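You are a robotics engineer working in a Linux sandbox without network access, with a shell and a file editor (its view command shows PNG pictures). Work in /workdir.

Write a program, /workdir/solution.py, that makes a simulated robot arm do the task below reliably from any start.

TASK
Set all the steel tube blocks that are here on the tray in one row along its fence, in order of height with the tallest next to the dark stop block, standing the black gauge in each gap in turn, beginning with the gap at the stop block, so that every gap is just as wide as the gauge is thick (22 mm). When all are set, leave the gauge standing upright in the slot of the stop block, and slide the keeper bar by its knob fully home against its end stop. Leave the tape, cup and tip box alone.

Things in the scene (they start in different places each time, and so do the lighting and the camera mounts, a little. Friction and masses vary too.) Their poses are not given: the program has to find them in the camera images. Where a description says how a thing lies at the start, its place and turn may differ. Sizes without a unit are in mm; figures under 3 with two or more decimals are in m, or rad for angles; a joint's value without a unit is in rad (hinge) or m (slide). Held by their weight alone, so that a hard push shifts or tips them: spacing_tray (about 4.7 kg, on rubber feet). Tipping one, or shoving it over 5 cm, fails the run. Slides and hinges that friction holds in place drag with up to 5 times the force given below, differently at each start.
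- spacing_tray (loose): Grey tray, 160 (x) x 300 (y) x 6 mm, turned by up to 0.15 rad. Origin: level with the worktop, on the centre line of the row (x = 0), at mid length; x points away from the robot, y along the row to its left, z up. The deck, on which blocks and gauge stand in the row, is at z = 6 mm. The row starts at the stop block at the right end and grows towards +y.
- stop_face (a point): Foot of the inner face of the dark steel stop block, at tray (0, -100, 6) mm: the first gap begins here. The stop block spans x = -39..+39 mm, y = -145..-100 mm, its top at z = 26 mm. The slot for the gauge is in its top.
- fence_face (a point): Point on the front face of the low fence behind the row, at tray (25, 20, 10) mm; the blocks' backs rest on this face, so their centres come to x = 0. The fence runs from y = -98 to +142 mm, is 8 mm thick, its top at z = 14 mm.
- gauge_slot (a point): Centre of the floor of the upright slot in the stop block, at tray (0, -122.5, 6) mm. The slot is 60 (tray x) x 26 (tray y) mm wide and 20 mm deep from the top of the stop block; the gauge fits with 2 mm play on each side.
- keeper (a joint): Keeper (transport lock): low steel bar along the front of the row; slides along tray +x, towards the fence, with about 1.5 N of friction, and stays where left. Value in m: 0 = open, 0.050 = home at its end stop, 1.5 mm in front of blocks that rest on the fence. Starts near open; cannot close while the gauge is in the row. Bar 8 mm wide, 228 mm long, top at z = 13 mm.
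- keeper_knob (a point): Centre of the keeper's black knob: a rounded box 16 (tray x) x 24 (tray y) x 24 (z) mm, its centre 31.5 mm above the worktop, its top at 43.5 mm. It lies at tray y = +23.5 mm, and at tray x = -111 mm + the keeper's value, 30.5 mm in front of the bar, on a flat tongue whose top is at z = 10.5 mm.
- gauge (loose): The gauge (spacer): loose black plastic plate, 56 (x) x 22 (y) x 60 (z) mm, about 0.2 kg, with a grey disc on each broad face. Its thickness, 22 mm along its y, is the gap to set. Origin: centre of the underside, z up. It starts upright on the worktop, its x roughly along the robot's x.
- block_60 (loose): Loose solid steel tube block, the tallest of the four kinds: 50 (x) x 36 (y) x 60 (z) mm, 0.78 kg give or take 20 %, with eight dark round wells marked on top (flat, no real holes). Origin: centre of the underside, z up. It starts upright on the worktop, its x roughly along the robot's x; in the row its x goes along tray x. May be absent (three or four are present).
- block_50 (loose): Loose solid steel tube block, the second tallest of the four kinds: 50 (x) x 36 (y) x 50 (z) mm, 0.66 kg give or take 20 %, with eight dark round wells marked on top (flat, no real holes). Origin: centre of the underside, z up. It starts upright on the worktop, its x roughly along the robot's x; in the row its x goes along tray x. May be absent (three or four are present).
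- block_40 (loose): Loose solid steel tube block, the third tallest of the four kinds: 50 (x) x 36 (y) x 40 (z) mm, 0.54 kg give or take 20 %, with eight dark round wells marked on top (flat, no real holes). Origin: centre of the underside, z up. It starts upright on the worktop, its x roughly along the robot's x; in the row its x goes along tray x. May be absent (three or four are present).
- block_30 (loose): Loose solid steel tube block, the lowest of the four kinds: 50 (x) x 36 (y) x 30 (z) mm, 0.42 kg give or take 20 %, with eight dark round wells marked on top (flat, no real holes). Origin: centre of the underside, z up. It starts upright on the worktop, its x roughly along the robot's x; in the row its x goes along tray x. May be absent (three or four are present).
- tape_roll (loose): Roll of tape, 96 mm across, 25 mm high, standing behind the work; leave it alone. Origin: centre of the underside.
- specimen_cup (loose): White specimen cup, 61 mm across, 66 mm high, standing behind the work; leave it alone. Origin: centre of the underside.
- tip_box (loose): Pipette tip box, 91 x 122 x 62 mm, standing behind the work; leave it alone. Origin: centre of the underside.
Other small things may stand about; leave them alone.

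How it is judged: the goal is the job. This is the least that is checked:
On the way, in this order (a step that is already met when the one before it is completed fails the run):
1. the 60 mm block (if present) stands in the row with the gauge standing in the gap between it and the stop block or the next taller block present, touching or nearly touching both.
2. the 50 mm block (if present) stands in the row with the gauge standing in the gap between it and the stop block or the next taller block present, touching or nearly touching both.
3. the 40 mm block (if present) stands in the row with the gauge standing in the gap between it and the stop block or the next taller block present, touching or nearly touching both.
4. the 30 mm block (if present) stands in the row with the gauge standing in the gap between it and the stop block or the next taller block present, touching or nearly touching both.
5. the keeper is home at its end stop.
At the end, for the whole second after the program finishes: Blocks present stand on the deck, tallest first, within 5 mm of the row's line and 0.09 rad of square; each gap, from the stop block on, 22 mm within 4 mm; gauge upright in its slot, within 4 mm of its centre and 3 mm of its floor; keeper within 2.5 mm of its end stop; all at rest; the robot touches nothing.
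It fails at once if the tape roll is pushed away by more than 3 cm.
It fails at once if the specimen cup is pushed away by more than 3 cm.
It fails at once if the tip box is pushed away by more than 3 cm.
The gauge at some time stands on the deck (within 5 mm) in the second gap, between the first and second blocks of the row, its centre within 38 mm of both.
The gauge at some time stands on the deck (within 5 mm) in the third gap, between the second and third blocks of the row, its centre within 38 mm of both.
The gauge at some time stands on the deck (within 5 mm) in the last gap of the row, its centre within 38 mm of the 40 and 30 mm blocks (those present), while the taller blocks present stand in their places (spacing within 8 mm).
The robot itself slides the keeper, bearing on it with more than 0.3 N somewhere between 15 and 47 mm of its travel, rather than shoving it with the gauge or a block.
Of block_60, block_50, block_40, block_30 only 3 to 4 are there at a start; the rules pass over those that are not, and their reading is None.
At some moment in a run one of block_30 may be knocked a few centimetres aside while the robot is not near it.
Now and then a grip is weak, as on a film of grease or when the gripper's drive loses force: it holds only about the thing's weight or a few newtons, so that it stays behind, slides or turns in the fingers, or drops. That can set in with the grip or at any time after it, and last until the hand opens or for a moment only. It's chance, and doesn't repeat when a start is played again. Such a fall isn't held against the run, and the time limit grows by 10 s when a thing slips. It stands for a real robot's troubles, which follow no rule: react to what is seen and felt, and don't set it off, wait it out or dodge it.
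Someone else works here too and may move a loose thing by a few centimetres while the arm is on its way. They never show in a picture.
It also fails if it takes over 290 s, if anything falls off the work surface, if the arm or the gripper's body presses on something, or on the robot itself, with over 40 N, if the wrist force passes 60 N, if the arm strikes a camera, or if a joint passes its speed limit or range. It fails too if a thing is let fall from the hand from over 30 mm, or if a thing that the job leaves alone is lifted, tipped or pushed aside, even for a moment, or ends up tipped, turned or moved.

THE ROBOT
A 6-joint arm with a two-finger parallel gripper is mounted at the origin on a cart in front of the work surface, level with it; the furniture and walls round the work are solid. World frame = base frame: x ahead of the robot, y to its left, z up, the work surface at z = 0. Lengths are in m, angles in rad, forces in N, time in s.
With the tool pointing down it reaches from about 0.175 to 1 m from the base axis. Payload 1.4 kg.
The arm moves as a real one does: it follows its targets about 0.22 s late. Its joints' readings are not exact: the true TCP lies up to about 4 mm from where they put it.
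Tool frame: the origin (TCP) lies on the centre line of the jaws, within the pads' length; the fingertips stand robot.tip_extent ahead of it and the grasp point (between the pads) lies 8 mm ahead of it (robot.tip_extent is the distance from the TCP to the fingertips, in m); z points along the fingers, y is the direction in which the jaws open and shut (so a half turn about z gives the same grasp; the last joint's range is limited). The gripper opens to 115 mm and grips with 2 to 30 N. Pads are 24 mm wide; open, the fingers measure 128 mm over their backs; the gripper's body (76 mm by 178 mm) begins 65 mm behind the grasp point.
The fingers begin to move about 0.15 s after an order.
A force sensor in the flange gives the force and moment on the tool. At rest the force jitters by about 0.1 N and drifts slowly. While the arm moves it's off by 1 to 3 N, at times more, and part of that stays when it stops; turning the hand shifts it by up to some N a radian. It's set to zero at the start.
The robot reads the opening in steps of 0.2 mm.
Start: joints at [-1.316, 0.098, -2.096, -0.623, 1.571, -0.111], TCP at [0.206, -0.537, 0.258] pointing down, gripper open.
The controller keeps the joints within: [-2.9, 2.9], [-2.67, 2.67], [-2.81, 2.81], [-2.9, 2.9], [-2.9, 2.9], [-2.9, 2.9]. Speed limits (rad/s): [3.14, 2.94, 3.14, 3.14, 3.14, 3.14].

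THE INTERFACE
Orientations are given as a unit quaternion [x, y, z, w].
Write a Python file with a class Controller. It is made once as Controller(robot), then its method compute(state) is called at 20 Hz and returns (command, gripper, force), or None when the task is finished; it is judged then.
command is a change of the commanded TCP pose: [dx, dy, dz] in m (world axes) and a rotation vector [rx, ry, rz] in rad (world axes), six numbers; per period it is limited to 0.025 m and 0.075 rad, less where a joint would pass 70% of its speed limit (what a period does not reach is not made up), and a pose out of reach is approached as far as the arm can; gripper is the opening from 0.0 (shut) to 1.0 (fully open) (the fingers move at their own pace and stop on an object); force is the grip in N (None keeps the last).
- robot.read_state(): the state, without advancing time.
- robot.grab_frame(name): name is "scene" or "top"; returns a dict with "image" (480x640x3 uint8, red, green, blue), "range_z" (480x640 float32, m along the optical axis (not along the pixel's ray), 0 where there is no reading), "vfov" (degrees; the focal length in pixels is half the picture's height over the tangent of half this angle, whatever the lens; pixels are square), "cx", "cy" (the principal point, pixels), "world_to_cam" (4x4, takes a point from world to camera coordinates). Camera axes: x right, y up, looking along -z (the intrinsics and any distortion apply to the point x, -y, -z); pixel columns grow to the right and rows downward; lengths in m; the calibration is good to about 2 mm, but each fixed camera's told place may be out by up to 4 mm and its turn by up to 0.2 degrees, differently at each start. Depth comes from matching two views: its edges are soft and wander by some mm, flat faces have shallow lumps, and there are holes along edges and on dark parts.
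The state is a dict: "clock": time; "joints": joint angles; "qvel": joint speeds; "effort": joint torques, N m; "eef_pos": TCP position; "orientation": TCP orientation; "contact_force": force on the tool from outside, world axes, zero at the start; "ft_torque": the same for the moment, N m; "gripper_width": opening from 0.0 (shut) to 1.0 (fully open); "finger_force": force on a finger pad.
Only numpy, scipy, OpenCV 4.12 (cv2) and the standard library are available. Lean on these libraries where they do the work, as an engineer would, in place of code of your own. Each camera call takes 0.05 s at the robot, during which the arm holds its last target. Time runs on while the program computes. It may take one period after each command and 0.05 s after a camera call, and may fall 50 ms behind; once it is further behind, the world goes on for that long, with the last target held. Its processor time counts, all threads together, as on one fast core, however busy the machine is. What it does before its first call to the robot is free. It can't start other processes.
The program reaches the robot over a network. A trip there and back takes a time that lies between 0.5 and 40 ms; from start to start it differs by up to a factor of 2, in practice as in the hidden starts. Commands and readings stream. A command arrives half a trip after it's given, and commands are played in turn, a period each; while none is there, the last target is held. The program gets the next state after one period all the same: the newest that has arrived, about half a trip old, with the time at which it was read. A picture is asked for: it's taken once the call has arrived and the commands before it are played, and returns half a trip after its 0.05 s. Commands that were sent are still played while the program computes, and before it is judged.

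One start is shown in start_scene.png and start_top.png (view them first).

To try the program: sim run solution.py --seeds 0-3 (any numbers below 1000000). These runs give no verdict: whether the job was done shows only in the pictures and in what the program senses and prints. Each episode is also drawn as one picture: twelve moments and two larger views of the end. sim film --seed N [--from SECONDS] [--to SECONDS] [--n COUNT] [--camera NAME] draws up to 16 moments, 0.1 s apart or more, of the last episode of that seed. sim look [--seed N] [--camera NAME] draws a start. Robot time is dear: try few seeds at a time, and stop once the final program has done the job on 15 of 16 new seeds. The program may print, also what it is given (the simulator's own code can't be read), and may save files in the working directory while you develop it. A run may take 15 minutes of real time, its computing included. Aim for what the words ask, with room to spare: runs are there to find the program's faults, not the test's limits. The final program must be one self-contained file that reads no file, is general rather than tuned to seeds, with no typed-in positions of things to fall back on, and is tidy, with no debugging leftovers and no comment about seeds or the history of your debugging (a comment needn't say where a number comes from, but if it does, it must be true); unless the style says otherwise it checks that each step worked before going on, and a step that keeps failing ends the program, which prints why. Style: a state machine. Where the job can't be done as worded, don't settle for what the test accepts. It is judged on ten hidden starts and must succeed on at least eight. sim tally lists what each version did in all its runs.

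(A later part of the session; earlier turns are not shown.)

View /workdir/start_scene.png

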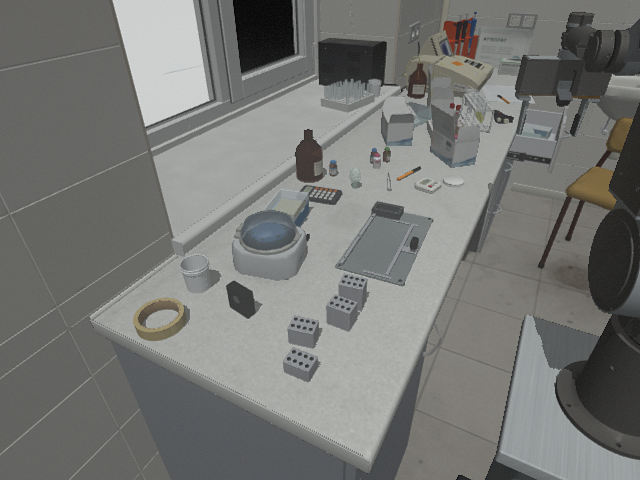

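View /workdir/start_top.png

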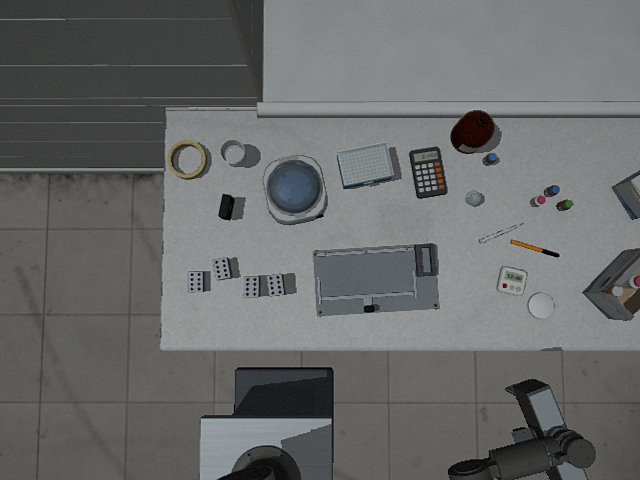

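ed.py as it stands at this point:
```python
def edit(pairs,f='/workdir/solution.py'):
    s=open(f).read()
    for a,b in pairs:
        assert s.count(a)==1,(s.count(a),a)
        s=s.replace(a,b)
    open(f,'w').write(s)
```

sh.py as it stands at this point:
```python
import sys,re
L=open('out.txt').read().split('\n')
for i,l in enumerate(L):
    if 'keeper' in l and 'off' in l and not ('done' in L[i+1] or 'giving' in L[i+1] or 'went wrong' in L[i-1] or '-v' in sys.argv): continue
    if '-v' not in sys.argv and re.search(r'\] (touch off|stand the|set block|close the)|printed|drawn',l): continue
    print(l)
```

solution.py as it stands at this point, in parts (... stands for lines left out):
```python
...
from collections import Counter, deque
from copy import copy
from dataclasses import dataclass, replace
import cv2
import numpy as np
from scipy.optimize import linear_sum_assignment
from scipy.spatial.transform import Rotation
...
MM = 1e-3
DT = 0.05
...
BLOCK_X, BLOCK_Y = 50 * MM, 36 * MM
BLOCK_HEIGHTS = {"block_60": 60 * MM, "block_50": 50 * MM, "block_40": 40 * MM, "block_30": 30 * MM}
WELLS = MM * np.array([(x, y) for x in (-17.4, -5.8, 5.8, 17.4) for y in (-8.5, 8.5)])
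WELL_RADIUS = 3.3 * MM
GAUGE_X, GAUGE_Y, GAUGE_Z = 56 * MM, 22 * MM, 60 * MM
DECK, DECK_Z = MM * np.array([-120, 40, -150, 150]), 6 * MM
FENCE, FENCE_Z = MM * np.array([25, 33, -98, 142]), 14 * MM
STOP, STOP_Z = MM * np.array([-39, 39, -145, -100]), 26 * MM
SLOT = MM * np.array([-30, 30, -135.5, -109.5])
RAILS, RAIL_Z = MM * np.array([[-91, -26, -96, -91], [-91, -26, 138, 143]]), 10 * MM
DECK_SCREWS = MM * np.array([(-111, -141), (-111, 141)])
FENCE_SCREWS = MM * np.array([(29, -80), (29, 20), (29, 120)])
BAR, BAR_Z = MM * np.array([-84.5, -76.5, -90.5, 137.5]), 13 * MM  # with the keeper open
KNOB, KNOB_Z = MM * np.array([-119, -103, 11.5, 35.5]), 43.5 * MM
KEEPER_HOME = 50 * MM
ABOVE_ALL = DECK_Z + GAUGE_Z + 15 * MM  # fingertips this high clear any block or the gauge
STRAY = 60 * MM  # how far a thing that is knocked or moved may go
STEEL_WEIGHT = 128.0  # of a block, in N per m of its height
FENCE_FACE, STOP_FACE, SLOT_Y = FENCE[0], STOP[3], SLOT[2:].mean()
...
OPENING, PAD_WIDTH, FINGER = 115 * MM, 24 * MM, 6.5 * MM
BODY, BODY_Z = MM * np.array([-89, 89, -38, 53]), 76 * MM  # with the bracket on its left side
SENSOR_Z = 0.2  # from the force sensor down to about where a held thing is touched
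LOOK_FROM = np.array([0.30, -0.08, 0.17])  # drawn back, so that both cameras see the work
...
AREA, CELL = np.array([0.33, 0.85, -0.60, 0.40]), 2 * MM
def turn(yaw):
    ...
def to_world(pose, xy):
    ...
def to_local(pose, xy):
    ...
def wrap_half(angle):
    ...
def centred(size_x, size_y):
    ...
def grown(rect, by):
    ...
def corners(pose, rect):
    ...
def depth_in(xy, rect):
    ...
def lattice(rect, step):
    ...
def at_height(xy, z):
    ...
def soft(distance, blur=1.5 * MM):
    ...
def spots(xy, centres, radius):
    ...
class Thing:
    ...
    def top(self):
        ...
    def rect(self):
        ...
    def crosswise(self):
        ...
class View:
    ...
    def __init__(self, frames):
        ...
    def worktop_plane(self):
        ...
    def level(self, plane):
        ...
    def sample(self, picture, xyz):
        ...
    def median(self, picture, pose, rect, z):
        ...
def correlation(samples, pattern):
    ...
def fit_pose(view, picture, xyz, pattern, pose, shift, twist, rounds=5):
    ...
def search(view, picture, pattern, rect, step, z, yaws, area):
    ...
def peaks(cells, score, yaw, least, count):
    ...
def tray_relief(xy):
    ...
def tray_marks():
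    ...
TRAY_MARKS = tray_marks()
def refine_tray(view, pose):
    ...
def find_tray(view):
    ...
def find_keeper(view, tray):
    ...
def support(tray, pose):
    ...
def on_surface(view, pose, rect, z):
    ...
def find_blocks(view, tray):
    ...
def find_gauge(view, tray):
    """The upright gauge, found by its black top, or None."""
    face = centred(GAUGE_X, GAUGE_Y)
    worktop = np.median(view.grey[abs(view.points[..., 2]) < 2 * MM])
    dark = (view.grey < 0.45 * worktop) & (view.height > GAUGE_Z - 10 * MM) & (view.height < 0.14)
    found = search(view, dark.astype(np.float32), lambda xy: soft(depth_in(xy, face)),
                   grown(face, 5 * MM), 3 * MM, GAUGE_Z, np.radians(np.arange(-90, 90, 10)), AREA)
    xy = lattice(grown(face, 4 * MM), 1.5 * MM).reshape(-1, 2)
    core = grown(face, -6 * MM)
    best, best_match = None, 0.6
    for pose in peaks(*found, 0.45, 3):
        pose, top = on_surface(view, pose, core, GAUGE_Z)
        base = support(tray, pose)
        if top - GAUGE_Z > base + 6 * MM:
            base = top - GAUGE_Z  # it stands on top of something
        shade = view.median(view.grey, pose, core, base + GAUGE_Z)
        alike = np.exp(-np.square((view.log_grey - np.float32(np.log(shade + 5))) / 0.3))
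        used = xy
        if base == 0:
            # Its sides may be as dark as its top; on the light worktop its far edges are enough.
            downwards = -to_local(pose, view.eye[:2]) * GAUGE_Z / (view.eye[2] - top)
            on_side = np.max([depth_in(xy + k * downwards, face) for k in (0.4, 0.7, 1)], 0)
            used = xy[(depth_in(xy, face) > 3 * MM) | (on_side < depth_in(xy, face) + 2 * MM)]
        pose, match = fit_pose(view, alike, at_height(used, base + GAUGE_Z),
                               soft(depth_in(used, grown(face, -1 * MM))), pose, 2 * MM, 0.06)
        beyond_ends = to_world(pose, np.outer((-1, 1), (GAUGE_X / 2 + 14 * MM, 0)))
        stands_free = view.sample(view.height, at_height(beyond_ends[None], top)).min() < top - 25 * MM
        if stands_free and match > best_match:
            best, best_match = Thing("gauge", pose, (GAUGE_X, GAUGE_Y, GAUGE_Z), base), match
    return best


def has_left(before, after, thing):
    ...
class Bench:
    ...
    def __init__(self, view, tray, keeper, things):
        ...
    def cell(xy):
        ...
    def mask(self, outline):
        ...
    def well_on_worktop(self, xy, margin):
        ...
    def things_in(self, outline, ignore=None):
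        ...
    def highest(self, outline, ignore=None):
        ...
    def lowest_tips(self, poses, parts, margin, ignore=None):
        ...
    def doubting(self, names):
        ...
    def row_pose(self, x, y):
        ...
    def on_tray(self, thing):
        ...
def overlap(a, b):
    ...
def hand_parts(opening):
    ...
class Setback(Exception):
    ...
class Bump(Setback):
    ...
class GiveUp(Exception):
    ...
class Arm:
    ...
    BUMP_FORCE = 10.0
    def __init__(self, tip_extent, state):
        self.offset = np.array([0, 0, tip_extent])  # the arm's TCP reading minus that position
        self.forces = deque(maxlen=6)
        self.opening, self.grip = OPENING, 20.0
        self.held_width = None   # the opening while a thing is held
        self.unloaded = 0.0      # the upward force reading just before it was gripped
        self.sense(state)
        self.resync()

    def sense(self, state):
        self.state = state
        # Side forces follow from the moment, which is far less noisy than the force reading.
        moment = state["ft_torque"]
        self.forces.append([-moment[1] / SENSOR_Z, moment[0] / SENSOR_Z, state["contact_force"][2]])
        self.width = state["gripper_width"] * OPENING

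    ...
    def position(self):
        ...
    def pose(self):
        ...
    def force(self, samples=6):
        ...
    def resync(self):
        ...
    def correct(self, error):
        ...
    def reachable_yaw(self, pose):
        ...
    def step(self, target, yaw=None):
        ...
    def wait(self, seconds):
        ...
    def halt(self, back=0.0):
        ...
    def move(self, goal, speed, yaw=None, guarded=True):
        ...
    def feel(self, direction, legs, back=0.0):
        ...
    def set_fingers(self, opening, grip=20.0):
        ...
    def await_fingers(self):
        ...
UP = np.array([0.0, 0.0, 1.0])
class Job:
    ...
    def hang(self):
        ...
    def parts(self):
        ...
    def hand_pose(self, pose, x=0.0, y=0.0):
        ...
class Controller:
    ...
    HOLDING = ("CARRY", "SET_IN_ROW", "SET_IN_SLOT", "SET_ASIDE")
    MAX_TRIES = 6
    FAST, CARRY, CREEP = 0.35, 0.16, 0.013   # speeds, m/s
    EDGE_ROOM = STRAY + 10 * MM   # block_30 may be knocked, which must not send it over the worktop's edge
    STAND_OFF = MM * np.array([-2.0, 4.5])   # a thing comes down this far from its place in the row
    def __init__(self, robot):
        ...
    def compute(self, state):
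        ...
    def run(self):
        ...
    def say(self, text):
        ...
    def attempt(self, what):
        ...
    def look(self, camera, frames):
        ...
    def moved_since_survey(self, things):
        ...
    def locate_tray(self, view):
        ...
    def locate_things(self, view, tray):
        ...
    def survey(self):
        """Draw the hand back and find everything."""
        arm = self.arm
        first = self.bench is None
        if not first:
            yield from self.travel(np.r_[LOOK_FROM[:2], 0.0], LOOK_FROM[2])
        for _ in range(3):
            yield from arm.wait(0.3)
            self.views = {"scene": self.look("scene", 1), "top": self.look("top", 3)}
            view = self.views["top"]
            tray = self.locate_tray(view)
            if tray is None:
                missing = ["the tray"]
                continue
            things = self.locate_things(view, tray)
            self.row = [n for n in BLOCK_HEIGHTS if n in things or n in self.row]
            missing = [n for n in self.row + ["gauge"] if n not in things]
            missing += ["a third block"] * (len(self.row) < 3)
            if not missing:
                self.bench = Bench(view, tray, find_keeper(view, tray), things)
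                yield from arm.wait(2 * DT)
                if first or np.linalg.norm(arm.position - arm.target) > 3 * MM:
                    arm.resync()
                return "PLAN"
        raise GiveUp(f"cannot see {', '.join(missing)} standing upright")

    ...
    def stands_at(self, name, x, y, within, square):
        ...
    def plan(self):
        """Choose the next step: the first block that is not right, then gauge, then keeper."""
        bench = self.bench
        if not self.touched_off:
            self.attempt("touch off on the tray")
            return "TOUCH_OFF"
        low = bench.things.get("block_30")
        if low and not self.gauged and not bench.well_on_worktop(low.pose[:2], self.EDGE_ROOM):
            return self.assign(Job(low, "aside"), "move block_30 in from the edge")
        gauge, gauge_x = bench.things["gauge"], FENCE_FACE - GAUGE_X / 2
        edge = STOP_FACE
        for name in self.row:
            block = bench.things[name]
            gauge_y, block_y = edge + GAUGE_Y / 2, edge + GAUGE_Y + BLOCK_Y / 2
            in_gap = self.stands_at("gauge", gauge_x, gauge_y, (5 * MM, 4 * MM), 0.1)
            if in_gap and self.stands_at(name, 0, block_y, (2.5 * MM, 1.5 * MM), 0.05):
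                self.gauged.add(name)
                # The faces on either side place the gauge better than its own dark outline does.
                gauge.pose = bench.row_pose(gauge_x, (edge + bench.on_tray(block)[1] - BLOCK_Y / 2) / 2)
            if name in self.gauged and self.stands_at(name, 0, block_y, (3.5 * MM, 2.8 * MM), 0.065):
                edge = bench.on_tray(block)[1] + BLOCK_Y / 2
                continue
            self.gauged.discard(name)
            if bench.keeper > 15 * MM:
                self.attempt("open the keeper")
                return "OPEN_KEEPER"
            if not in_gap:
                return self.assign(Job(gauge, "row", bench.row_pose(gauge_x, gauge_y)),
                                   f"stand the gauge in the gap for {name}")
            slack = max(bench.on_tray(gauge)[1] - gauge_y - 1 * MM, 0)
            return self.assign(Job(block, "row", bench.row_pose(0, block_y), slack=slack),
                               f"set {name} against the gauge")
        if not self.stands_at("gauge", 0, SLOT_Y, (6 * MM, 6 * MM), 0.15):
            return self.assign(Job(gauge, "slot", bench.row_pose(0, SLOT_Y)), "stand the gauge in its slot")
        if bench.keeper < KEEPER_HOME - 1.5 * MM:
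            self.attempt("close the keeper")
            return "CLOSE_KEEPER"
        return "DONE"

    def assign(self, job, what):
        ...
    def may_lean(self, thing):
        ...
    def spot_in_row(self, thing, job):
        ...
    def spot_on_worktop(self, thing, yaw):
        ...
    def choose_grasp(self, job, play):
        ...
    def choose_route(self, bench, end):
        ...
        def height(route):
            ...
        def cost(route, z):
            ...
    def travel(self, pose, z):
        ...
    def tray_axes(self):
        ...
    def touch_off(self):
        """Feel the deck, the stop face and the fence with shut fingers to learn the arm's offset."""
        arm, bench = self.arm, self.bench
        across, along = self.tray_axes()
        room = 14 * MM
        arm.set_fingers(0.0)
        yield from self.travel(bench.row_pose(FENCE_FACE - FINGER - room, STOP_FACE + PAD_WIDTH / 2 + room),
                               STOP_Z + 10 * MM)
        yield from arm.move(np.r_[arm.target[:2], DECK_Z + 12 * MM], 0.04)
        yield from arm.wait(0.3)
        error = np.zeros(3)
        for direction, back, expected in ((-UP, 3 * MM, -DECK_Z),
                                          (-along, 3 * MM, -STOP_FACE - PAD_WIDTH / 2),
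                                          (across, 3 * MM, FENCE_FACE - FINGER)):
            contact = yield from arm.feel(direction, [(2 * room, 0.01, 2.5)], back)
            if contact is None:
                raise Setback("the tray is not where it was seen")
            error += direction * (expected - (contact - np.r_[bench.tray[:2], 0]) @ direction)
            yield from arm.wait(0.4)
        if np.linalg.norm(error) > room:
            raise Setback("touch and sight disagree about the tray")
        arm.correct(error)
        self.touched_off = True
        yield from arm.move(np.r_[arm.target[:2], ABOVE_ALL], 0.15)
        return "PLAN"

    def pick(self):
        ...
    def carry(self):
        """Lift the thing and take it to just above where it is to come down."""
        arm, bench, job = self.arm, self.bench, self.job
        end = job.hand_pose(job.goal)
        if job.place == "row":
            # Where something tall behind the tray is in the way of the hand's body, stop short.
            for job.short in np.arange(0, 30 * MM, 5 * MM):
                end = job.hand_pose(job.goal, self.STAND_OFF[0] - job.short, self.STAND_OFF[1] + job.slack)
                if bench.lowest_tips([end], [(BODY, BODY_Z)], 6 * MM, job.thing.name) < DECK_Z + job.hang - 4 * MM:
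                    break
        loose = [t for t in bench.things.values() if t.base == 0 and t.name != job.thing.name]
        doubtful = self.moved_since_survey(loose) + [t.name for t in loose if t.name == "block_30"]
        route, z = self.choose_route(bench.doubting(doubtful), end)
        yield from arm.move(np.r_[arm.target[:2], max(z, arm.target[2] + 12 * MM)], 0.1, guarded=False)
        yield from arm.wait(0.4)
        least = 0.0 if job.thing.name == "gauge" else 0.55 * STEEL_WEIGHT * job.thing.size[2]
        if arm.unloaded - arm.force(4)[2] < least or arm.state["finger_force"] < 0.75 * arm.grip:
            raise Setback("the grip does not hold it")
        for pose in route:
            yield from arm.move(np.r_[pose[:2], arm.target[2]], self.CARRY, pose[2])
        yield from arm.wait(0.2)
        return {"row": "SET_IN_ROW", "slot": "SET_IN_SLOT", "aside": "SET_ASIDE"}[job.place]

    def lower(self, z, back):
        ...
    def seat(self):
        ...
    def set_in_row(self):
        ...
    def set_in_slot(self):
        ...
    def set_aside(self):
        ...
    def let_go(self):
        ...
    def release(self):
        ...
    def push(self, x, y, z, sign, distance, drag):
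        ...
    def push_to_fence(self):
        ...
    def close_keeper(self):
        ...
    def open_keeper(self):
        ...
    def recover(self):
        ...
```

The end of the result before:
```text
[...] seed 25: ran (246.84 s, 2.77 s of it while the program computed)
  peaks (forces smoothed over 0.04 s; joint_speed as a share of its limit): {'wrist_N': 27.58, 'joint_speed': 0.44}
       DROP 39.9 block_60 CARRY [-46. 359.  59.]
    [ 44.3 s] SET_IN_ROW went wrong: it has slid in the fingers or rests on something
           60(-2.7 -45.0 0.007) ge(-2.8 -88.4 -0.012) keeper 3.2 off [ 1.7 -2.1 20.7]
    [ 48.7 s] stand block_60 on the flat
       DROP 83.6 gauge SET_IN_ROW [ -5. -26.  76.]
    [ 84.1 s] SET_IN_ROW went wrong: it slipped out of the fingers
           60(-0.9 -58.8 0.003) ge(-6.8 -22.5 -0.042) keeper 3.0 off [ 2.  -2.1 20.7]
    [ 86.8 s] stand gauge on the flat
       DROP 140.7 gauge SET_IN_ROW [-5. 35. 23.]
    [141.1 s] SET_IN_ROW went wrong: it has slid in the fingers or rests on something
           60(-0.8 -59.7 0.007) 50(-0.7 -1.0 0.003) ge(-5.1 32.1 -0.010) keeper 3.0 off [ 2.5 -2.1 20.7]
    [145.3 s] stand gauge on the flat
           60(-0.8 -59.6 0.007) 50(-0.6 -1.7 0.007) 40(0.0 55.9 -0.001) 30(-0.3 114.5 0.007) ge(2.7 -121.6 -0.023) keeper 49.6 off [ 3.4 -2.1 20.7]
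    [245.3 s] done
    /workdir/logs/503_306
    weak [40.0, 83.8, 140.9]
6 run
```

```bash
cd /workdir; python3 - <<'E'
from ed import edit
edit([
("""        if top - GAUGE_Z > base + 6 * MM:
            base = top - GAUGE_Z  # it stands on top of something
""","""        if top - GAUGE_Z > base + 6 * MM:
            if base == 0 and top - GAUGE_Z > FENCE_Z:
                continue
            base = top - GAUGE_Z  # it stands on a part of the tray or on a block in the row
"""),
("""        loose = [t for t in bench""","""        yield from arm.move(arm.target + 8 * MM * UP, 0.05, guarded=False)
        yield from arm.wait(0.3)
        least = 0.55 * STEEL_WEIGHT * job.thing.size[2] if job.thing.name != "gauge" else -np.inf
        if arm.unloaded - arm.force(3)[2] < least or max(arm.pad_forces) < 0.8 * arm.grip:
            raise Setback("the grip does not hold it")
        loose = [t for t in bench"""),
("""        yield from arm.move(np.r_[arm.target[:2], max(z, arm.target[2] + 12 * MM)], 0.1, guarded=False)
        yield from arm.wait(0.4)
        least = 0.0 if job.thing.name == "gauge" else 0.55 * STEEL_WEIGHT * job.thing.size[2]
        if arm.unloaded - arm.force(4)[2] < least or arm.state["finger_force"] < 0.75 * arm.grip:
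            raise Setback("the grip does not hold it")
""","""        yield from arm.move(np.r_[arm.target[:2], max(z, arm.target[2] + 4 * MM)], 0.1)
        yield from arm.wait(0.15)
"""),
("        self.forces = deque(maxlen=6)\n","        self.forces, self.pad_forces = deque(maxlen=6), deque(maxlen=3)\n"),
("""        self.width = state[""","""        self.pad_forces.append(state["finger_force"])
        self.width = state["""),
("(3.5 * MM, 2.8 * MM), 0.065","(3.5 * MM, 2.5 * MM), 0.065"),
("""                missing = ["the tray"]
""","""                trouble = "cannot find the tray"
"""),
("""                return "PLAN"
        raise GiveUp(f"cannot see {', '.join(missing)} standing upright")""","""                return "PLAN"
            trouble = f"cannot see {', '.join(missing)} standing upright"
        raise GiveUp(trouble)"""),
])
E
cat > redo.py <<'E'

_D=Controller
class Controller(_D):
    """Development only: pretend the last block is wrong once the keeper is home."""
    once=True
    def plan(s):
        if s.once and s.bench.keeper>.045: s.once=False; s.gauged.discard(s.row[-1])
        return super().plan()
E
cat solution.py dbg.py redo.py > devredo.py; sim run devredo.py --seeds 26,27 > out.txt;python3 sh.py -v | cut -c1-170
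```

```bash
cd /workdir; sed -n '/^def has_left/,$p' solution.py
```

```text
seed 26: ran (251.92 s, 2.65 s of it while the program computed)
  peaks (forces smoothed over 0.04 s; joint_speed as a share of its limit): {'wrist_N': 27.6, 'joint_speed': 0.45}; upsets: ['block_30 knocked at 21.3 s']
  printed:
            keeper 5.8 off [ 0.  0. 19.]
    [  0.9 s] touch off on the tray
            keeper 5.8 off [ 3.5 -5.9 20.7]
    [ 11.6 s] stand the gauge in the gap for block_60
           ge(-2.8 -89.9 0.007) keeper 5.8 off [ 3.3 -5.9 20.7]
    [ 32.2 s] set block_60 against the gauge
           60(0.2 -60.3 0.002) ge(-2.8 -91.3 0.009) keeper 5.8 off [ 3.6 -5.9 20.7]
    [ 49.1 s] stand the gauge in the gap for block_50
           60(-0.0 -60.5 0.002) ge(-2.6 -30.6 0.009) keeper 5.8 off [ 3.8 -5.9 20.7]
    [ 65.1 s] set block_50 against the gauge
           60(-0.0 -61.3 -0.002) 50(0.2 -2.2 0.002) ge(-2.7 -32.3 0.013) keeper 5.8 off [ 3.8 -5.9 20.7]
    [ 81.9 s] stand the gauge in the gap for block_40
           60(-0.1 -61.2 -0.006) 50(-0.1 -2.5 -0.010) ge(-2.2 27.1 0.032) keeper 5.8 off [ 4.  -5.9 20.7]
    [ 97.7 s] set block_40 against the gauge
           60(-0.0 -61.4 -0.006) 40(0.2 56.1 -0.002) 50(0.1 -3.0 -0.006) ge(-2.2 26.2 0.004) keeper 5.8 off [ 4.  -5.9 20.7]
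    [115.2 s] stand the gauge in the gap for block_30
           40(0.3 55.3 0.002) 60(-0.1 -61.2 -0.006) 50(0.0 -3.0 -0.006) ge(-2.5 85.2 0.004) keeper 5.8 off [ 4.3 -5.9 20.7]
    [130.7 s] set block_30 against the gauge
           30(0.0 113.8 0.005) 60(-0.1 -61.2 -0.002) 40(0.3 54.6 0.002) 50(0.1 -3.0 -0.006) ge(-2.5 83.6 -0.004) keeper 5.8 off [ 4.3 -5.9 20.7]
    [146.1 s] stand the gauge in its slot
           40(0.3 54.7 0.005) 30(0.1 113.8 0.005) 60(-0.1 -61.2 -0.006) 50(0.1 -3.0 -0.006) ge(2.8 -124.9 -0.011) keeper 5.8 off [ 4.3 -5.9 20.7]
    [161.1 s] close the keeper
           40(0.2 54.7 0.005) 60(-0.0 -61.3 -0.006) 30(0.0 113.8 0.005) 50(0.0 -3.0 -0.002) ge(2.8 -125.0 -0.010) keeper 49.8 off [ 4.3 -5.9 20.7]
    [171.3 s] open the keeper
           40(0.2 54.7 0.005) 30(0.0 113.8 0.005) 60(-0.0 -61.3 0.002) 50(0.0 -2.9 -0.006) ge(2.8 -125.1 -0.015) keeper -0.2 off [ 4.3 -5.9 20.7]
    [182.1 s] move block_30 aside
           40(0.2 54.7 0.005) 60(-0.0 -61.4 -0.006) 30(-3.9 123.0 0.002) 50(0.0 -3.0 -0.006) ge(2.8 -124.9 -0.010) keeper -0.2 off [ 4.3 -5.9 20.7]
    [193.5 s] stand the gauge in the gap for block_30
           60(-0.0 -61.3 -0.006) 40(0.1 54.2 0.013) 30(-3.9 123.0 0.002) 50(-0.1 -2.9 -0.010) ge(-2.6 84.2 0.015) keeper -0.2 off [ 4.2 -5.9 20.7]
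    [211.0 s] set block_30 against the gauge
           60(-0.1 -61.1 -0.006) 40(0.1 53.9 0.009) 30(0.2 113.2 -0.006) 50(-0.1 -2.9 -0.010) ge(-2.7 83.0 0.007) keeper -0.2 off [ 4.4 -5.9 20.7]
    [224.9 s] stand the gauge in its slot
           40(0.1 54.0 0.009) 60(-0.0 -61.3 -0.006) 30(0.2 113.2 -0.006) 50(-0.1 -2.9 -0.010) ge(2.7 -125.1 -0.021) keeper -0.2 off [ 4.4 -5.9 20.7]
    [239.9 s] close the keeper
           40(0.1 54.0 0.009) 50(0.2 -3.0 -0.002) 60(-0.0 -61.3 -0.006) 30(0.2 113.1 -0.006) ge(2.8 -124.9 -0.019) keeper 49.8 off [ 4.4 -5.9 20.7]
    [250.4 s] done
    /workdir/logs/513_285
    weak []
seed 27: ran (216.94 s, 2.51 s of it while the program computed)
  peaks (forces smoothed over 0.04 s; joint_speed as a share of its limit): {'wrist_N': 28.73, 'joint_speed': 0.5}; upsets: ['block_60 was moved 32 mm at 12.0 s']
  printed:
            keeper 9.2 off [ 0.  0. 19.]
    [  0.9 s] touch off on the tray
            keeper 9.2 off [-3.  -0.9 20.6]
    [ 10.7 s] stand the gauge in the gap for block_60
    [ 13.7 s] PICK went wrong: block_60 has been moved
            keeper 9.2 off [-3.  -0.9 20.6]
    [ 16.9 s] stand the gauge in the gap for block_60
           ge(-3.8 -88.9 0.011) keeper 9.2 off [-3.  -0.9 20.6]
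    [ 35.7 s] set block_60 against the gauge
           60(-0.8 -59.0 -0.008) ge(-3.9 -89.4 0.000) keeper 9.2 off [-3.  -0.9 20.6]
    [ 52.9 s] stand the gauge in the gap for block_50
           60(-1.2 -59.2 0.000) ge(-4.9 -29.6 0.011) keeper 9.2 off [-2.6 -0.9 20.6]
    [ 68.7 s] set block_50 against the gauge
           50(-1.1 -1.3 0.004) 60(-1.0 -60.1 -0.004) ge(-4.7 -31.8 0.019) keeper 9.2 off [-2.6 -0.9 20.6]
    [ 84.4 s] stand the gauge in the gap for block_40
           50(-1.2 -2.0 0.000) 60(-1.0 -60.2 -0.004) ge(-3.4 28.0 0.026) keeper 9.2 off [-2.2 -1.  20.6]
    [ 99.9 s] set block_40 against the gauge
           60(-1.0 -60.2 0.000) 50(-1.0 -2.6 0.015) 40(-1.2 56.1 0.000) ge(-3.6 26.5 -0.004) keeper 9.2 off [-2.3 -1.  20.6]
    [114.3 s] stand the gauge in its slot
           50(-1.1 -2.5 0.015) 60(-1.0 -60.1 0.000) 40(-1.2 56.0 0.004) ge(2.2 -123.4 0.004) keeper 9.2 off [-2.3 -1.  20.6]
    [128.7 s] close the keeper
           60(-1.0 -60.1 -0.004) 50(-1.0 -2.7 0.015) 40(-1.2 56.0 0.004) ge(2.1 -123.2 -0.008) keeper 48.6 off [-2.3 -1.  20.6]
    [138.5 s] open the keeper
           60(-1.0 -60.2 -0.004) 50(-1.0 -2.6 0.015) 40(-1.2 56.0 0.004) ge(2.2 -123.4 0.011) keeper -0.4 off [-2.3 -1.  20.6]
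    [148.9 s] move block_40 aside
           40(-5.4 65.6 0.008) 60(-1.0 -60.2 0.000) 50(-1.1 -2.6 0.015) ge(2.1 -123.4 0.015) keeper -0.4 off [-2.3 -1.  20.6]
    [160.3 s] stand the gauge in the gap for block_40
           40(-5.4 65.6 0.008) 50(-1.0 -3.2 0.000) 60(-1.0 -60.2 -0.004) ge(-4.1 26.5 0.030) keeper -0.4 off [-2.3 -1.  20.6]
    [176.8 s] set block_40 against the gauge
           50(-0.9 -3.7 0.004) 60(-1.0 -60.2 -0.004) 40(-1.4 54.9 0.004) ge(-3.7 25.6 0.008) keeper -0.4 off [-2.2 -1.  20.6]
    [190.8 s] stand the gauge in its slot
           40(-1.4 54.9 0.004) 50(-0.8 -3.7 0.004) 60(-1.0 -60.1 0.000) ge(2.2 -123.4 0.015) keeper -0.4 off [-2.2 -1.  20.6]
    [205.2 s] close the keeper
           40(-1.4 54.9 0.004) 50(-0.8 -3.7 0.004) 60(-1.0 -60.1 -0.004) ge(2.2 -123.3 0.008) keeper 48.6 off [-2.2 -1.  20.6]
    [215.3 s] done
    /workdir/logs/513_188
    weak []
seed 26 drawn, picture: /workdir/pics/film_55_26.png
seed 27 drawn, picture: /workdir/pics/film_55_27.png
2 run
```

```text
def has_left(before, after, thing):
    """Whether a camera now sees past the place where it saw a thing before."""
    on_it = (before.height > thing.top - 15 * MM) & (before.height < thing.top + 8 * MM)
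    on_it[on_it] = depth_in(to_local(thing.pose, before.points[on_it, :2]), grown(thing.rect, 8 * MM)) > 0
    on_it = (cv2.erode(on_it.astype(np.uint8), np.ones((3, 3))) > 0) & after.valid
    return on_it.sum() > 20 and np.mean(after.height[on_it] < before.height[on_it] - 10 * MM) > 0.08


class Bench:
    """What one look showed: the tray, keeper and things, and a height map of everything else."""

    def __init__(self, view, tray, keeper, things):
        self.tray, self.keeper, self.things = tray, keeper, things
        slid = keeper * np.array([1, 1, 0, 0])
        self.fixtures = [(corners(tray, rect), z) for rect, z in
                         [(DECK, DECK_Z), (FENCE, FENCE_Z), (STOP, STOP_Z), (BAR + slid, BAR_Z),
                          (KNOB + slid, KNOB_Z)] + [(rail, RAIL_Z) for rail in RAILS]]
        arm = (view.height > 0.1) & (view.points[..., 0] < LOOK_FROM[0] + BODY[1] + 0.03)
        arm = cv2.dilate(arm.astype(np.uint8), np.ones((9, 9))) > 0
        points = view.points[view.valid & ~arm & (depth_in(view.points, grown(AREA, -CELL)) > 0)]
        seen = np.full(lattice(AREA, CELL).shape[:2], -1, np.float32)
        np.maximum.at(seen, tuple(self.cell(points[:, :2]).T), points[:, 2])
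        seen = cv2.morphologyEx(seen, cv2.MORPH_CLOSE, np.ones((3, 3)))
        solid = cv2.morphologyEx((seen > -0.015).astype(np.uint8), cv2.MORPH_CLOSE, np.ones((25, 25)))
        self.to_edge = CELL * cv2.distanceTransform(np.pad(solid, 1), cv2.DIST_L2, 3)[1:-1, 1:-1]
        self.clutter = np.where(seen > 8 * MM, seen, 0)
        self.clutter[self.mask(corners(tray, grown(DECK, 6 * MM))) & (seen < 20 * MM)] = 0
        for pose, rect in [(tray, STOP), (tray, KNOB + slid)] + [(t.pose, t.rect) for t in things.values()]:
            self.clutter[self.mask(corners(pose, grown(rect, 9 * MM)))] = 0

    @staticmethod
    def cell(xy):
        return np.rint((xy - AREA[::2]) / CELL).astype(np.int32)

    def mask(self, outline):
        canvas = np.zeros(self.to_edge.shape, np.uint8)
        cv2.fillConvexPoly(canvas, cv2.convexHull(np.ascontiguousarray(self.cell(outline)[:, ::-1])), 1)
        return canvas > 0

    def well_on_worktop(self, xy, margin):
        return depth_in(xy, AREA) > 0 and self.to_edge[tuple(self.cell(xy))] > margin

    def things_in(self, outline, ignore=None):
        return [t for t in self.things.values()
                if t.name != ignore and overlap(outline, corners(t.pose, t.rect))]

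    def highest(self, outline, ignore=None):
        """The highest top within the convex hull of some points."""
        return max([self.clutter[self.mask(outline)].max(initial=0)]
                   + [z for shape, z in self.fixtures if overlap(outline, shape)]
                   + [t.top for t in self.things_in(outline, ignore)])

    def lowest_tips(self, poses, parts, margin, ignore=None):
        """Fingertip height at which the hand's parts just skim what lies between two poses."""
        poses = np.linspace(poses[0], poses[-1], 5)
        return max(self.highest(np.vstack([corners(p, grown(rect, margin)) for p in poses]), ignore) - z
                   for rect, z in parts)

    def doubting(self, names):
        """A copy in which the named things take up all the room they may have strayed into."""
        other = copy(self)
        other.things = {n: replace(t, size=np.add(t.size, (2 * STRAY, 2 * STRAY, 0))) if n in names else t
                        for n, t in self.things.items()}
        return other

    def row_pose(self, x, y):
        return np.r_[to_world(self.tray, (x, y)), self.tray[2]]

    def on_tray(self, thing):
        """A thing's pose in the tray's frame."""
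        return np.r_[to_local(self.tray, thing.pose[:2]), wrap_half(thing.pose[2] - self.tray[2])]


def overlap(a, b):
    hulls = [cv2.convexHull((points / MM).astype(np.float32)) for points in (a, b)]
    return cv2.intersectConvexConvex(*hulls)[0] > 0


def hand_parts(opening):
    """Footprints of the fingers and the body, each with its height above the fingertips."""
    return [(centred(opening + 2 * FINGER, PAD_WIDTH), 0.0), (BODY, BODY_Z)]


# ------------------------------------------------------------------------------------ motion

class Setback(Exception):
    """A step did not work; the program lets go, looks again and retries."""


class Bump(Setback):
    """A free move met something."""


class GiveUp(Exception):
    """The job cannot be finished."""


class Arm:
    """Motions of the downward-pointing hand, as generators that yield one command a period.

    Positions are those of the point between the fingertips, in the top camera's coordinates.
    """
    BUMP_FORCE = 10.0

    def __init__(self, tip_extent, state):
        self.offset = np.array([0, 0, tip_extent])  # the arm's TCP reading minus that position
        self.forces, self.pad_forces = deque(maxlen=6), deque(maxlen=3)
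        self.opening, self.grip = OPENING, 20.0
        self.held_width = None   # the opening while a thing is held
        self.unloaded = 0.0      # the upward force reading just before it was gripped
        self.sense(state)
        self.resync()

    def sense(self, state):
        self.state = state
        # Side forces follow from the moment, which is far less noisy than the force reading.
        moment = state["ft_torque"]
        self.forces.append([-moment[1] / SENSOR_Z, moment[0] / SENSOR_Z, state["contact_force"][2]])
        self.pad_forces.append(state["finger_force"])
        self.width = state["gripper_width"] * OPENING

    @property
    def position(self):
        return self.state["eef_pos"] - self.offset

    @property
    def pose(self):
        return np.r_[self.target[:2], self.yaw]

    def force(self, samples=6):
        return np.mean(list(self.forces)[-samples:], 0)

    def resync(self):
        """Take the readings of the arm at rest as its commanded pose."""
        self.target = self.position
        self.attitude = Rotation.from_quat(self.state["orientation"])
        jaws = self.attitude.apply([0, -1, 0])
        self.yaw = np.arctan2(jaws[1], jaws[0])

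    def correct(self, error):
        """Learn that the hand is `error` further along than its position says."""
        self.offset = self.offset - error
        self.target = self.target + error

    def reachable_yaw(self, pose):
        """Of the two hand yaws that fit a pose, one that suits the last joint's range."""
        yaw = wrap_half(pose[2] - 0.6) + 0.6
        return yaw if yaw > np.arctan2(pose[1], pose[0]) - 1.3 else yaw + np.pi

    def step(self, target, yaw=None):
        self.yaw = self.yaw if yaw is None else yaw
        wanted = Rotation.from_euler("xz", [np.pi, self.yaw - np.pi / 2])
        twist = (wanted * self.attitude.inv()).as_rotvec()
        twist *= 0.07 / max(np.linalg.norm(twist), 0.07)
        shift = target - self.target
        shift *= 0.024 / max(np.linalg.norm(shift), 0.024)
        self.target = self.target + shift
        self.attitude = Rotation.from_rotvec(twist) * self.attitude
        yield np.r_[shift, twist], self.opening / OPENING, self.grip
        if self.held_width and self.width < self.held_width - 4 * MM:
            # Open and rise at once, so that the fingers do not come down on it.
            self.set_fingers(self.held_width + 14 * MM)
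            yield from self.halt(UP * max(self.target[2] - self.position[2], 20 * MM))
            raise Setback("it slipped out of the fingers")

    def wait(self, seconds):
        for _ in range(round(seconds / DT)):
            yield from self.step(self.target)

    def halt(self, back=0.0):
        """Take back the part of the command that the arm has not yet followed."""
        goal = self.position + back
        while np.linalg.norm(goal - self.target) > 1e-6:
            yield from self.step(goal)

    def move(self, goal, speed, yaw=None, guarded=True):
        """Move in a straight line with smooth ramps; stop and raise Bump on meeting something."""
        start, start_yaw, rest = self.target, self.yaw, self.force()
        way, twist = goal - start, 0.0 if yaw is None else yaw - start_yaw
        cruise = max(np.linalg.norm(way) / speed, abs(twist) / 1.1, DT)
        ramp = np.hanning(int(np.clip(speed, 0.08, 0.3) / 0.6 / DT) + 3)
        pace = np.convolve(np.ones(int(np.ceil(cruise / DT))), ramp[1:-1])
        for share in np.cumsum(pace) / pace.sum():
            yield from self.step(start + share * way, start_yaw + share * twist)
            push = self.force(1) - rest
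            if guarded and np.linalg.norm(push) > self.BUMP_FORCE:
                yield from self.halt(2 * MM * push / np.linalg.norm(push))
                raise Bump("the hand met something")

    def feel(self, direction, legs, back=0.0):
        """Creep along a direction, by legs of (distance, speed, force that counts as contact).

        On contact, stop `back` short of it and return where it was; without, return None.
        """
        rest = self.force()
        plan = []
        for distance, speed, force in legs:
            if distance > 0:
                count = int(np.ceil(distance / speed / DT))
                plan += [(distance / count, force)] * count
        for advance, force in plan + [(0.0, legs[-1][2])] * 6:
            yield from self.step(self.target + advance * direction)
            if (rest - self.force(2 if direction[2] and force < 2.5 else 1)) @ direction > force:
                contact = self.position
                yield from self.step(self.target + ((contact - self.target) @ direction - back) * direction)
                return contact
        return None

    def set_fingers(self, opening, grip=20.0):
        self.held_width, self.opening, self.grip = None, opening, grip

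    def await_fingers(self):
        """Wait until the fingers have started and come to rest."""
        yield from self.wait(0.25)
        for _ in range(40):
            before = self.width
            yield from self.wait(0.1)
            if abs(self.width - before) < 0.3 * MM:
                return


UP = np.array([0.0, 0.0, 1.0])


# ----------------------------------------------------------------------------- state machine

@dataclass
class Job:
    """Bring a thing to a goal: in the row, in the slot, or aside, out of the way."""
    thing: Thing
    place: str
    goal: np.ndarray = None
    hand: np.ndarray = None   # the hand's pose for taking it
    opening: float = 0.0
    depth: float = 0.0   # how far the fingertips reach below its top
    aside: float = 0.0   # how far left of its centre the fingers hold it
    short: float = 0.0   # how far short of the fence it is set down, to be pushed the rest
    slack: float = 0.0   # free play between it and the gauge before the gauge is snug

    @property
    def hang(self):
        """Distance from the fingertips down to its underside."""
        return self.thing.size[2] - self.depth

    @property
    def parts(self):
        return hand_parts(self.thing.size[0]) + [(self.thing.rect - [0, 0, self.aside, self.aside], -self.hang)]

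    def hand_pose(self, pose, x=0.0, y=0.0):
        return np.r_[to_world(pose, (x, y + self.aside)), pose[2]]


class Controller:
    """Each state is a method that yields its commands, if any, and returns the next state's name."""
    HOLDING = ("CARRY", "SET_IN_ROW", "SET_IN_SLOT", "SET_ASIDE")
    MAX_TRIES = 6
    FAST, CARRY, CREEP = 0.35, 0.16, 0.013   # speeds, m/s
    EDGE_ROOM = STRAY + 10 * MM   # block_30 may be knocked, which must not send it over the worktop's edge
    STAND_OFF = MM * np.array([-2.0, 4.5])   # a thing comes down this far from its place in the row

    def __init__(self, robot):
        self.robot = robot
        self.states = {
            "SURVEY": self.survey, "PLAN": self.plan, "TOUCH_OFF": self.touch_off,
            "PICK": self.pick, "CARRY": self.carry, "SET_IN_ROW": self.set_in_row,
            "SET_IN_SLOT": self.set_in_slot, "SET_ASIDE": self.set_aside, "RELEASE": self.release,
            "PUSH_TO_FENCE": self.push_to_fence, "CLOSE_KEEPER": self.close_keeper,
            "OPEN_KEEPER": self.open_keeper, "RECOVER": self.recover,
        }
        self.arm = self.bench = self.job = None
        self.views = {}         # what each camera saw at the last survey
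        self.planes = {}        # the worktop as each camera reports it
        self.row = []           # the blocks that are here, tallest first
        self.gauged = set()     # those seen set snugly against the gauge
        self.lost = None        # the thing last let go of in a setback, as it stood before
        self.touched_off = False
        self.tries = Counter()
        self.machine = self.run()

    def compute(self, state):
        if self.arm is None:
            self.arm = Arm(self.robot.tip_extent, state)
        else:
            self.arm.sense(state)
        return next(self.machine, None)

    def run(self):
        state = "SURVEY"
        while state != "DONE":
            try:
                outcome = self.states[state]()
                state = outcome if isinstance(outcome, str) else (yield from outcome)
            except Setback as setback:
                self.say(f"{state} went wrong: {setback}")
                if state in self.HOLDING:
                    self.lost = self.job.thing
                state = "RECOVER"
            except GiveUp as reason:
                self.say(f"giving up: {reason}")
                return
        self.say("done")

    def say(self, text):
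        print(f"[{self.arm.state['clock']:5.1f} s] {text}")

    def attempt(self, what):
        self.tries[what] += 1
        if self.tries[what] > self.MAX_TRIES:
            raise GiveUp(f"could not {what} in {self.MAX_TRIES} tries")
        self.say(what)

    # ---- looking

    def look(self, camera, frames):
        view = View([self.robot.grab_frame(camera) for _ in range(frames)])
        if camera not in self.planes:
            self.planes[camera] = view.worktop_plane()
        return view.level(self.planes[camera])

    def moved_since_survey(self, things):
        """Names of those of some things that either camera sees to have left their places."""
        now = {camera: self.look(camera, 1) for camera in self.views} if things else {}
        return [t.name for t in things if any(has_left(self.views[c], now[c], t) for c in now)]

    def locate_tray(self, view):
        """The tray's pose. The first fit, of the bare tray, stands unless it has clearly moved."""
        known = self.bench.tray if self.bench else None
        fits = [refine_tray(view, known)] if self.bench else []
        if not fits or fits[0][1] < 0.5:
            fits.append(find_tray(view))
        pose, match = max(fits, key=lambda fit: fit[1])
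        if match < 0.4 or (self.bench and abs(corners(pose, DECK) - corners(known, DECK)).max() < 2 * MM):
< truncated lines 333-442 >
...       self.job = option
        return "PICK"

    def may_lean(self, thing):
        """Whether a thing has just left the hand out of turn and lies on or against something."""
        if not self.lost or self.lost.name != thing.name:
            return False
        stayed_behind = np.linalg.norm(thing.pose[:2] - self.lost.pose[:2]) < 4 * MM
        around = corners(thing.pose, centred(thing.size[0] / 2, thing.size[1] + 32 * MM))
        on_deck = depth_in(to_local(self.bench.tray, around), DECK) > 0
        return not stayed_behind and self.bench.highest(around, thing.name) > DECK_Z * on_deck.all()

    def spot_in_row(self, thing, job):
        """A place for a thing a little beyond a job's goal, or None if there is no room there."""
        bench = self.bench
        y = to_local(bench.tray, job.goal[:2])[1] + (job.thing.size[1] + thing.size[1]) / 2 + 10 * MM
        pose = bench.row_pose(FENCE_FACE - thing.size[0] / 2 - 4 * MM, y)
        free = (y + thing.size[1] / 2 < FENCE[3] + 2 * MM
                and not bench.things_in(corners(pose, grown(thing.rect, 6 * MM)), thing.name)
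                and bench.highest(corners(pose, grown(BODY, 6 * MM)), thing.name) < BODY_Z + 0.01)
        return pose if free else None

    def spot_on_worktop(self, thing, yaw):
        """The nearest place on the worktop with room for the hand all round."""
        bench = self.bench
        places = lattice(AREA, 0.015).reshape(-1, 2)
        places = places[np.argsort(np.linalg.norm(places - thing.pose[:2], axis=1))]
        for room in (0.03, 0.015):
            for xy in places[:400]:
                square = np.r_[xy, bench.tray[2]]
                if (bench.well_on_worktop(xy, self.EDGE_ROOM + 0.015)
                        and bench.highest(corners(square, grown(centred(0.08, 0.036), room)), thing.name) == 0
                        and bench.lowest_tips([square, np.r_[xy, yaw]], [(BODY, BODY_Z)], 0.01) <= 0):
                    return np.r_[xy, yaw]
        raise GiveUp(f"no room to move {thing.name} aside")

    def choose_grasp(self, job, play):
        """Fill in a job's grasp, with some play at each finger; False if the hand has no room."""
        bench, thing = self.bench, job.thing
        pose = np.r_[thing.pose[:2], self.arm.reachable_yaw(thing.pose)]
        fence_x = FENCE_FACE - thing.size[0] / 2
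        x, y, yaw = bench.on_tray(thing)
        if abs(x - fence_x) < 2.5 * MM and abs(yaw) < 0.06 and FENCE[2] < y < FENCE[3]:
            pose = bench.row_pose(fence_x, y)  # it rests on the fence, which is known better
        job.opening = thing.size[0] + 2 * play
        finger = np.array([job.opening, job.opening + 2 * FINGER, -PAD_WIDTH, PAD_WIDTH]) / 2
        parts = [(finger, 0), (-finger[[1, 0, 3, 2]], 0), (grown(BODY, 3 * MM), BODY_Z)]
        # The pads are wider than the gauge: keep them off the face that has to touch the row.
        offsets = (2.5 * MM,) if thing.size[1] < PAD_WIDTH else (0.0, 4 * MM, -4 * MM)
        for job.depth in (min(20 * MM, thing.size[2] - (FENCE_Z - DECK_Z) - 5 * MM), 14 * MM):
            for job.aside in offsets:
                job.hand = job.hand_pose(pose)
                if bench.lowest_tips([job.hand], parts, 0.4 * play, thing.name) < thing.top - job.depth - 2.5 * MM:
                    return True
        return False

    def choose_route(self, bench, end):
        """Waypoints and fingertip height for the carry: low, and so round things if need be."""
        job, start = self.job, self.arm.pose
        gate = np.r_[to_world(end, (0, 10 * MM)), end[2]]
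        routes = [[end], [gate, end]]
        for lane in np.arange(min(start[0], end[0]) - 0.1, max(start[0], end[0]) + 0.1, 0.02):
            first = np.array([lane, start[1], start[2]])
            if bench.well_on_worktop(first[:2], 0.05) and start[1] > gate[1] + 0.06:
                routes += [[first, gate, end], [first, np.array([lane, gate[1] + 0.03, end[2]]), gate, end]]

        def height(route):
            legs = zip([start] + route, route)
            return max(bench.lowest_tips([a, b], job.parts, 0 if a is gate else 8 * MM, job.thing.name)
                       for a, b in legs) + 9 * MM

        def cost(route, z):
            length = np.linalg.norm(np.diff([start] + route, axis=0)[:, :2], axis=1).sum()
            return length + 0.04 * len(route) + 10 * z

        return min(((route, height(route)) for route in routes), key=lambda option: cost(*option))

    # ---- moving

    def travel(self, pose, z):
        """Take the empty hand over everything to a pose, and down to height z."""
        arm = self.arm
        parts = hand_parts(max(arm.width, arm.opening))
        clear = max(self.bench.lowest_tips([arm.pose, pose], parts, 0.03) + 0.015, ABOVE_ALL)
        if arm.target[2] < clear:
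            yield from arm.move(np.r_[arm.target[:2], clear], 0.15)
        yield from arm.move(np.r_[pose[:2], max(clear, z)], self.FAST, pose[2])
        if z < clear:
            yield from arm.move(np.r_[pose[:2], z], 0.1)

    def tray_axes(self):
        return np.c_[turn(self.bench.tray[2]).T, np.zeros(2)]

    def touch_off(self):
        """Feel the deck, the stop face and the fence with shut fingers to learn the arm's offset."""
        arm, bench = self.arm, self.bench
        across, along = self.tray_axes()
        room = 14 * MM
        arm.set_fingers(0.0)
        yield from self.travel(bench.row_pose(FENCE_FACE - FINGER - room, STOP_FACE + PAD_WIDTH / 2 + room),
                               STOP_Z + 10 * MM)
        yield from arm.move(np.r_[arm.target[:2], DECK_Z + 12 * MM], 0.04)
        yield from arm.wait(0.3)
        error = np.zeros(3)
        for direction, back, expected in ((-UP, 3 * MM, -DECK_Z),
                                          (-along, 3 * MM, -STOP_FACE - PAD_WIDTH / 2),
                                          (across, 3 * MM, FENCE_FACE - FINGER)):
            contact = yield from arm.feel(direction, [(2 * room, 0.01, 2.5)], back)
            if contact is None:
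                raise Setback("the tray is not where it was seen")
            error += direction * (expected - (contact - np.r_[bench.tray[:2], 0]) @ direction)
            yield from arm.wait(0.4)
        if np.linalg.norm(error) > room:
            raise Setback("touch and sight disagree about the tray")
        arm.correct(error)
        self.touched_off = True
        yield from arm.move(np.r_[arm.target[:2], ABOVE_ALL], 0.15)
        return "PLAN"

    def pick(self):
        """Go over the thing, see that it is still there, and grip it."""
        arm, job = self.arm, self.job
        arm.set_fingers(job.opening)
        yield from self.travel(job.hand, max(job.thing.top + 8 * MM, ABOVE_ALL))
        yield from arm.wait(0.2)
        moved = self.moved_since_survey(self.bench.things_in(corners(job.hand, centred(0.22, 0.16))))
        if moved:
            raise Setback(f"{moved[0]} has been moved")
        yield from arm.move(np.r_[job.hand[:2], job.thing.top + 8 * MM], 0.08)
        descent = [(11 * MM, self.CREEP, 4.0), (job.depth - 3 * MM, 0.02, 4.0)]
        if (yield from arm.feel(-UP, descent, 15 * MM)) is not None:
            raise Setback("a finger came down on something")
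        arm.unloaded = arm.force()[2]
        arm.set_fingers(0.0, 20.0 if job.thing.name == "gauge" else 30.0)
        yield from arm.await_fingers()
        if abs(arm.width - job.thing.size[0]) > 3 * MM:
            raise Setback(f"the fingers shut to {arm.width / MM:.0f} mm")
        arm.held_width = arm.width
        return "CARRY"

    def carry(self):
        """Lift the thing and take it to just above where it is to come down."""
        arm, bench, job = self.arm, self.bench, self.job
        end = job.hand_pose(job.goal)
        if job.place == "row":
            # Where something tall behind the tray is in the way of the hand's body, stop short.
            for job.short in np.arange(0, 30 * MM, 5 * MM):
                end = job.hand_pose(job.goal, self.STAND_OFF[0] - job.short, self.STAND_OFF[1] + job.slack)
                if bench.lowest_tips([end], [(BODY, BODY_Z)], 6 * MM, job.thing.name) < DECK_Z + job.hang - 4 * MM:
                    break
        yield from arm.move(arm.target + 8 * MM * UP, 0.05, guarded=False)
        yield from arm.wait(0.3)
        least = 0.55 * STEEL_WEIGHT * job.thing.size[2] if job.thing.name != "gauge" else -np.inf
        if arm.unloaded - arm.force(3)[2] < least or max(arm.pad_forces) < 0.8 * arm.grip:
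            raise Setback("the grip does not hold it")
        loose = [t for t in bench.things.values() if t.base == 0 and t.name != job.thing.name]
        doubtful = self.moved_since_survey(loose) + [t.name for t in loose if t.name == "block_30"]
        route, z = self.choose_route(bench.doubting(doubtful), end)
        yield from arm.move(np.r_[arm.target[:2], max(z, arm.target[2] + 4 * MM)], 0.1)
        yield from arm.wait(0.15)
        for pose in route:
            yield from arm.move(np.r_[pose[:2], arm.target[2]], self.CARRY, pose[2])
        yield from arm.wait(0.2)
        return {"row": "SET_IN_ROW", "slot": "SET_IN_SLOT", "aside": "SET_ASIDE"}[job.place]

    def lower(self, z, back):
        """Lower the held thing's underside to z, feeling in case it has slid down in the fingers."""
        arm, job = self.arm, self.job
        slow_from = z + job.thing.size[2] + 4 * MM
        if arm.target[2] > slow_from + 3 * MM:
            yield from arm.move(np.r_[arm.target[:2], slow_from], 0.1)
        return (yield from arm.feel(-UP, [(arm.target[2] - z - job.hang, 0.018, 3.5)], back))

    def seat(self):
        """Let the held thing down the last few mm until it stands."""
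        if (yield from self.arm.feel(-UP, [(8 * MM, 0.006, 1.5)], 0.6 * MM)) is None:
            raise Setback("found nothing under it")

    def set_in_row(self):
        """Just above the deck, slide the thing up to the row, then to the fence, and seat it."""
        arm, job = self.arm, self.job
        across, along = self.tray_axes()
        contact = yield from self.lower(DECK_Z + 3 * MM, 2 * MM)
        if contact is not None:
            if contact[2] - job.hang > FENCE_Z - 2 * MM:
                raise Setback("it has slid in the fingers or rests on something")
            yield from arm.wait(0.6)
        yield from arm.wait(0.15)
        # A block slides under about 1 N, so the touch is light; the gauge alone takes less.
        light = 0.45 if job.thing.name == "gauge" else 0.8
        free = self.STAND_OFF[1] + job.slack if job.slack else 1.5 * MM
        yield from arm.feel(-along, [(free, 0.007, 1.5), (self.STAND_OFF[1] + job.slack + 4 * MM - free, 0.003, light)])
        if not job.short:
            contact = yield from arm.feel(across, [(6 * MM, 0.005, 1.2)], 0.3 * MM)
            if contact is None:
                raise Setback("did not feel the fence")
            error = (np.r_[job.goal[:2], 0] - contact) @ across
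            if abs(error) < 2.5 * MM:
                arm.correct(error * across)
        yield from self.seat()
        return "RELEASE"

    def set_in_slot(self):
        """Lower the gauge into the slot, trying a little to each side if it lands on the rim."""
        arm, job = self.arm, self.job
        centre = arm.target[:2]
        for shift in MM * np.array([(0, 0), (0, 2.5), (0, -2.5), (2.5, 0), (-2.5, 0), (0, 5), (0, -5)]):
            if shift.any():
                yield from arm.move(np.r_[centre + turn(job.goal[2]) @ shift, arm.target[2]], 0.02)
                yield from arm.wait(0.3)
            if (yield from self.lower(STOP_Z - 4 * MM, 3 * MM)) is None:
                yield from arm.feel(-UP, [(arm.target[2] - job.hang - DECK_Z - 2 * MM, 0.02, 5.0)])
                yield from self.seat()
                return "RELEASE"
            yield from arm.wait(0.3)
        raise Setback("the gauge does not go into the slot")

    def set_aside(self):
        if (yield from self.lower(support(self.bench.tray, self.job.goal) + 3 * MM, 0.6 * MM)) is None:
            yield from self.seat()
        return "RELEASE"

    def let_go(self):
        """Open the fingers and lift them clear of everything that can stand between them."""
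        arm = self.arm
        yield from arm.wait(0.25)
        arm.set_fingers(min(self.job.thing.size[0] + 14 * MM, OPENING))
        yield from arm.await_fingers()
        yield from arm.move(np.r_[arm.target[:2], max(arm.target[2], ABOVE_ALL)], 0.15)

    def release(self):
        yield from self.let_go()
        return "PUSH_TO_FENCE" if self.job.short else "SURVEY"

    def push(self, x, y, z, sign, distance, drag):
        """Push with shut fingers across the tray a face that lies at (x, y), until it stops."""
        arm = self.arm
        direction, lead = sign * self.tray_axes()[0], 6 * MM
        arm.set_fingers(0.0, 30.0)
        yield from self.travel(self.bench.row_pose(x - sign * (FINGER + lead), y), max(KNOB_Z, z + 0.02) + 6 * MM)
        yield from arm.await_fingers()
        if (yield from arm.feel(-UP, [(arm.target[2] - z, self.CREEP, 4.0)], 15 * MM)) is not None:
            raise Setback("the fingers came down on something")
        contact = yield from arm.feel(direction, [(lead + distance - 4 * MM, 0.025, drag + 4.0),
                                                  (8 * MM, 0.005, drag + 3.0)], 4 * MM)
        yield from arm.wait(0.3)
        yield from arm.move(np.r_[arm.target[:2], ABOVE_ALL], 0.15)
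        if contact is None:
            raise Setback("felt no stop")
        return "SURVEY"

    def push_to_fence(self):
        job = self.job
        x, y = to_local(self.bench.tray, job.goal[:2])
        distance = job.short - self.STAND_OFF[0]
        return (yield from self.push(x - job.thing.size[0] / 2 - distance, y, BAR_Z + 6 * MM, 1, distance, 6.0))

    def close_keeper(self):
        travel = self.bench.keeper
        return (yield from self.push(KNOB[0] + travel, KNOB[2:].mean(), 0.026, 1, KEEPER_HOME - travel, 8.0))

    def open_keeper(self):
        travel = self.bench.keeper
        return (yield from self.push(KNOB[1] + travel, KNOB[2:].mean(), 0.026, -1, travel, 8.0))

    def recover(self):
        """Stand down whatever is still held, free the hand and look again."""
        arm = self.arm
        self.tries["recover"] += 1
        if self.tries["recover"] > 3 * self.MAX_TRIES:
            raise GiveUp("too many steps went wrong")
        yield from arm.wait(0.3)
        if arm.held_width:
            yield from arm.feel(-UP, [(arm.target[2] - self.job.hang + 3 * MM, self.CREEP, 3.0)])
            yield from self.let_go()
        else:
            if arm.opening == 0 and arm.width > 5 * MM:
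                arm.set_fingers(min(arm.width + 14 * MM, OPENING))
                yield from arm.await_fingers()
            yield from arm.move(np.r_[arm.target[:2], max(arm.target[2], ABOVE_ALL)], 0.1, guarded=False)
        return "SURVEY"
```

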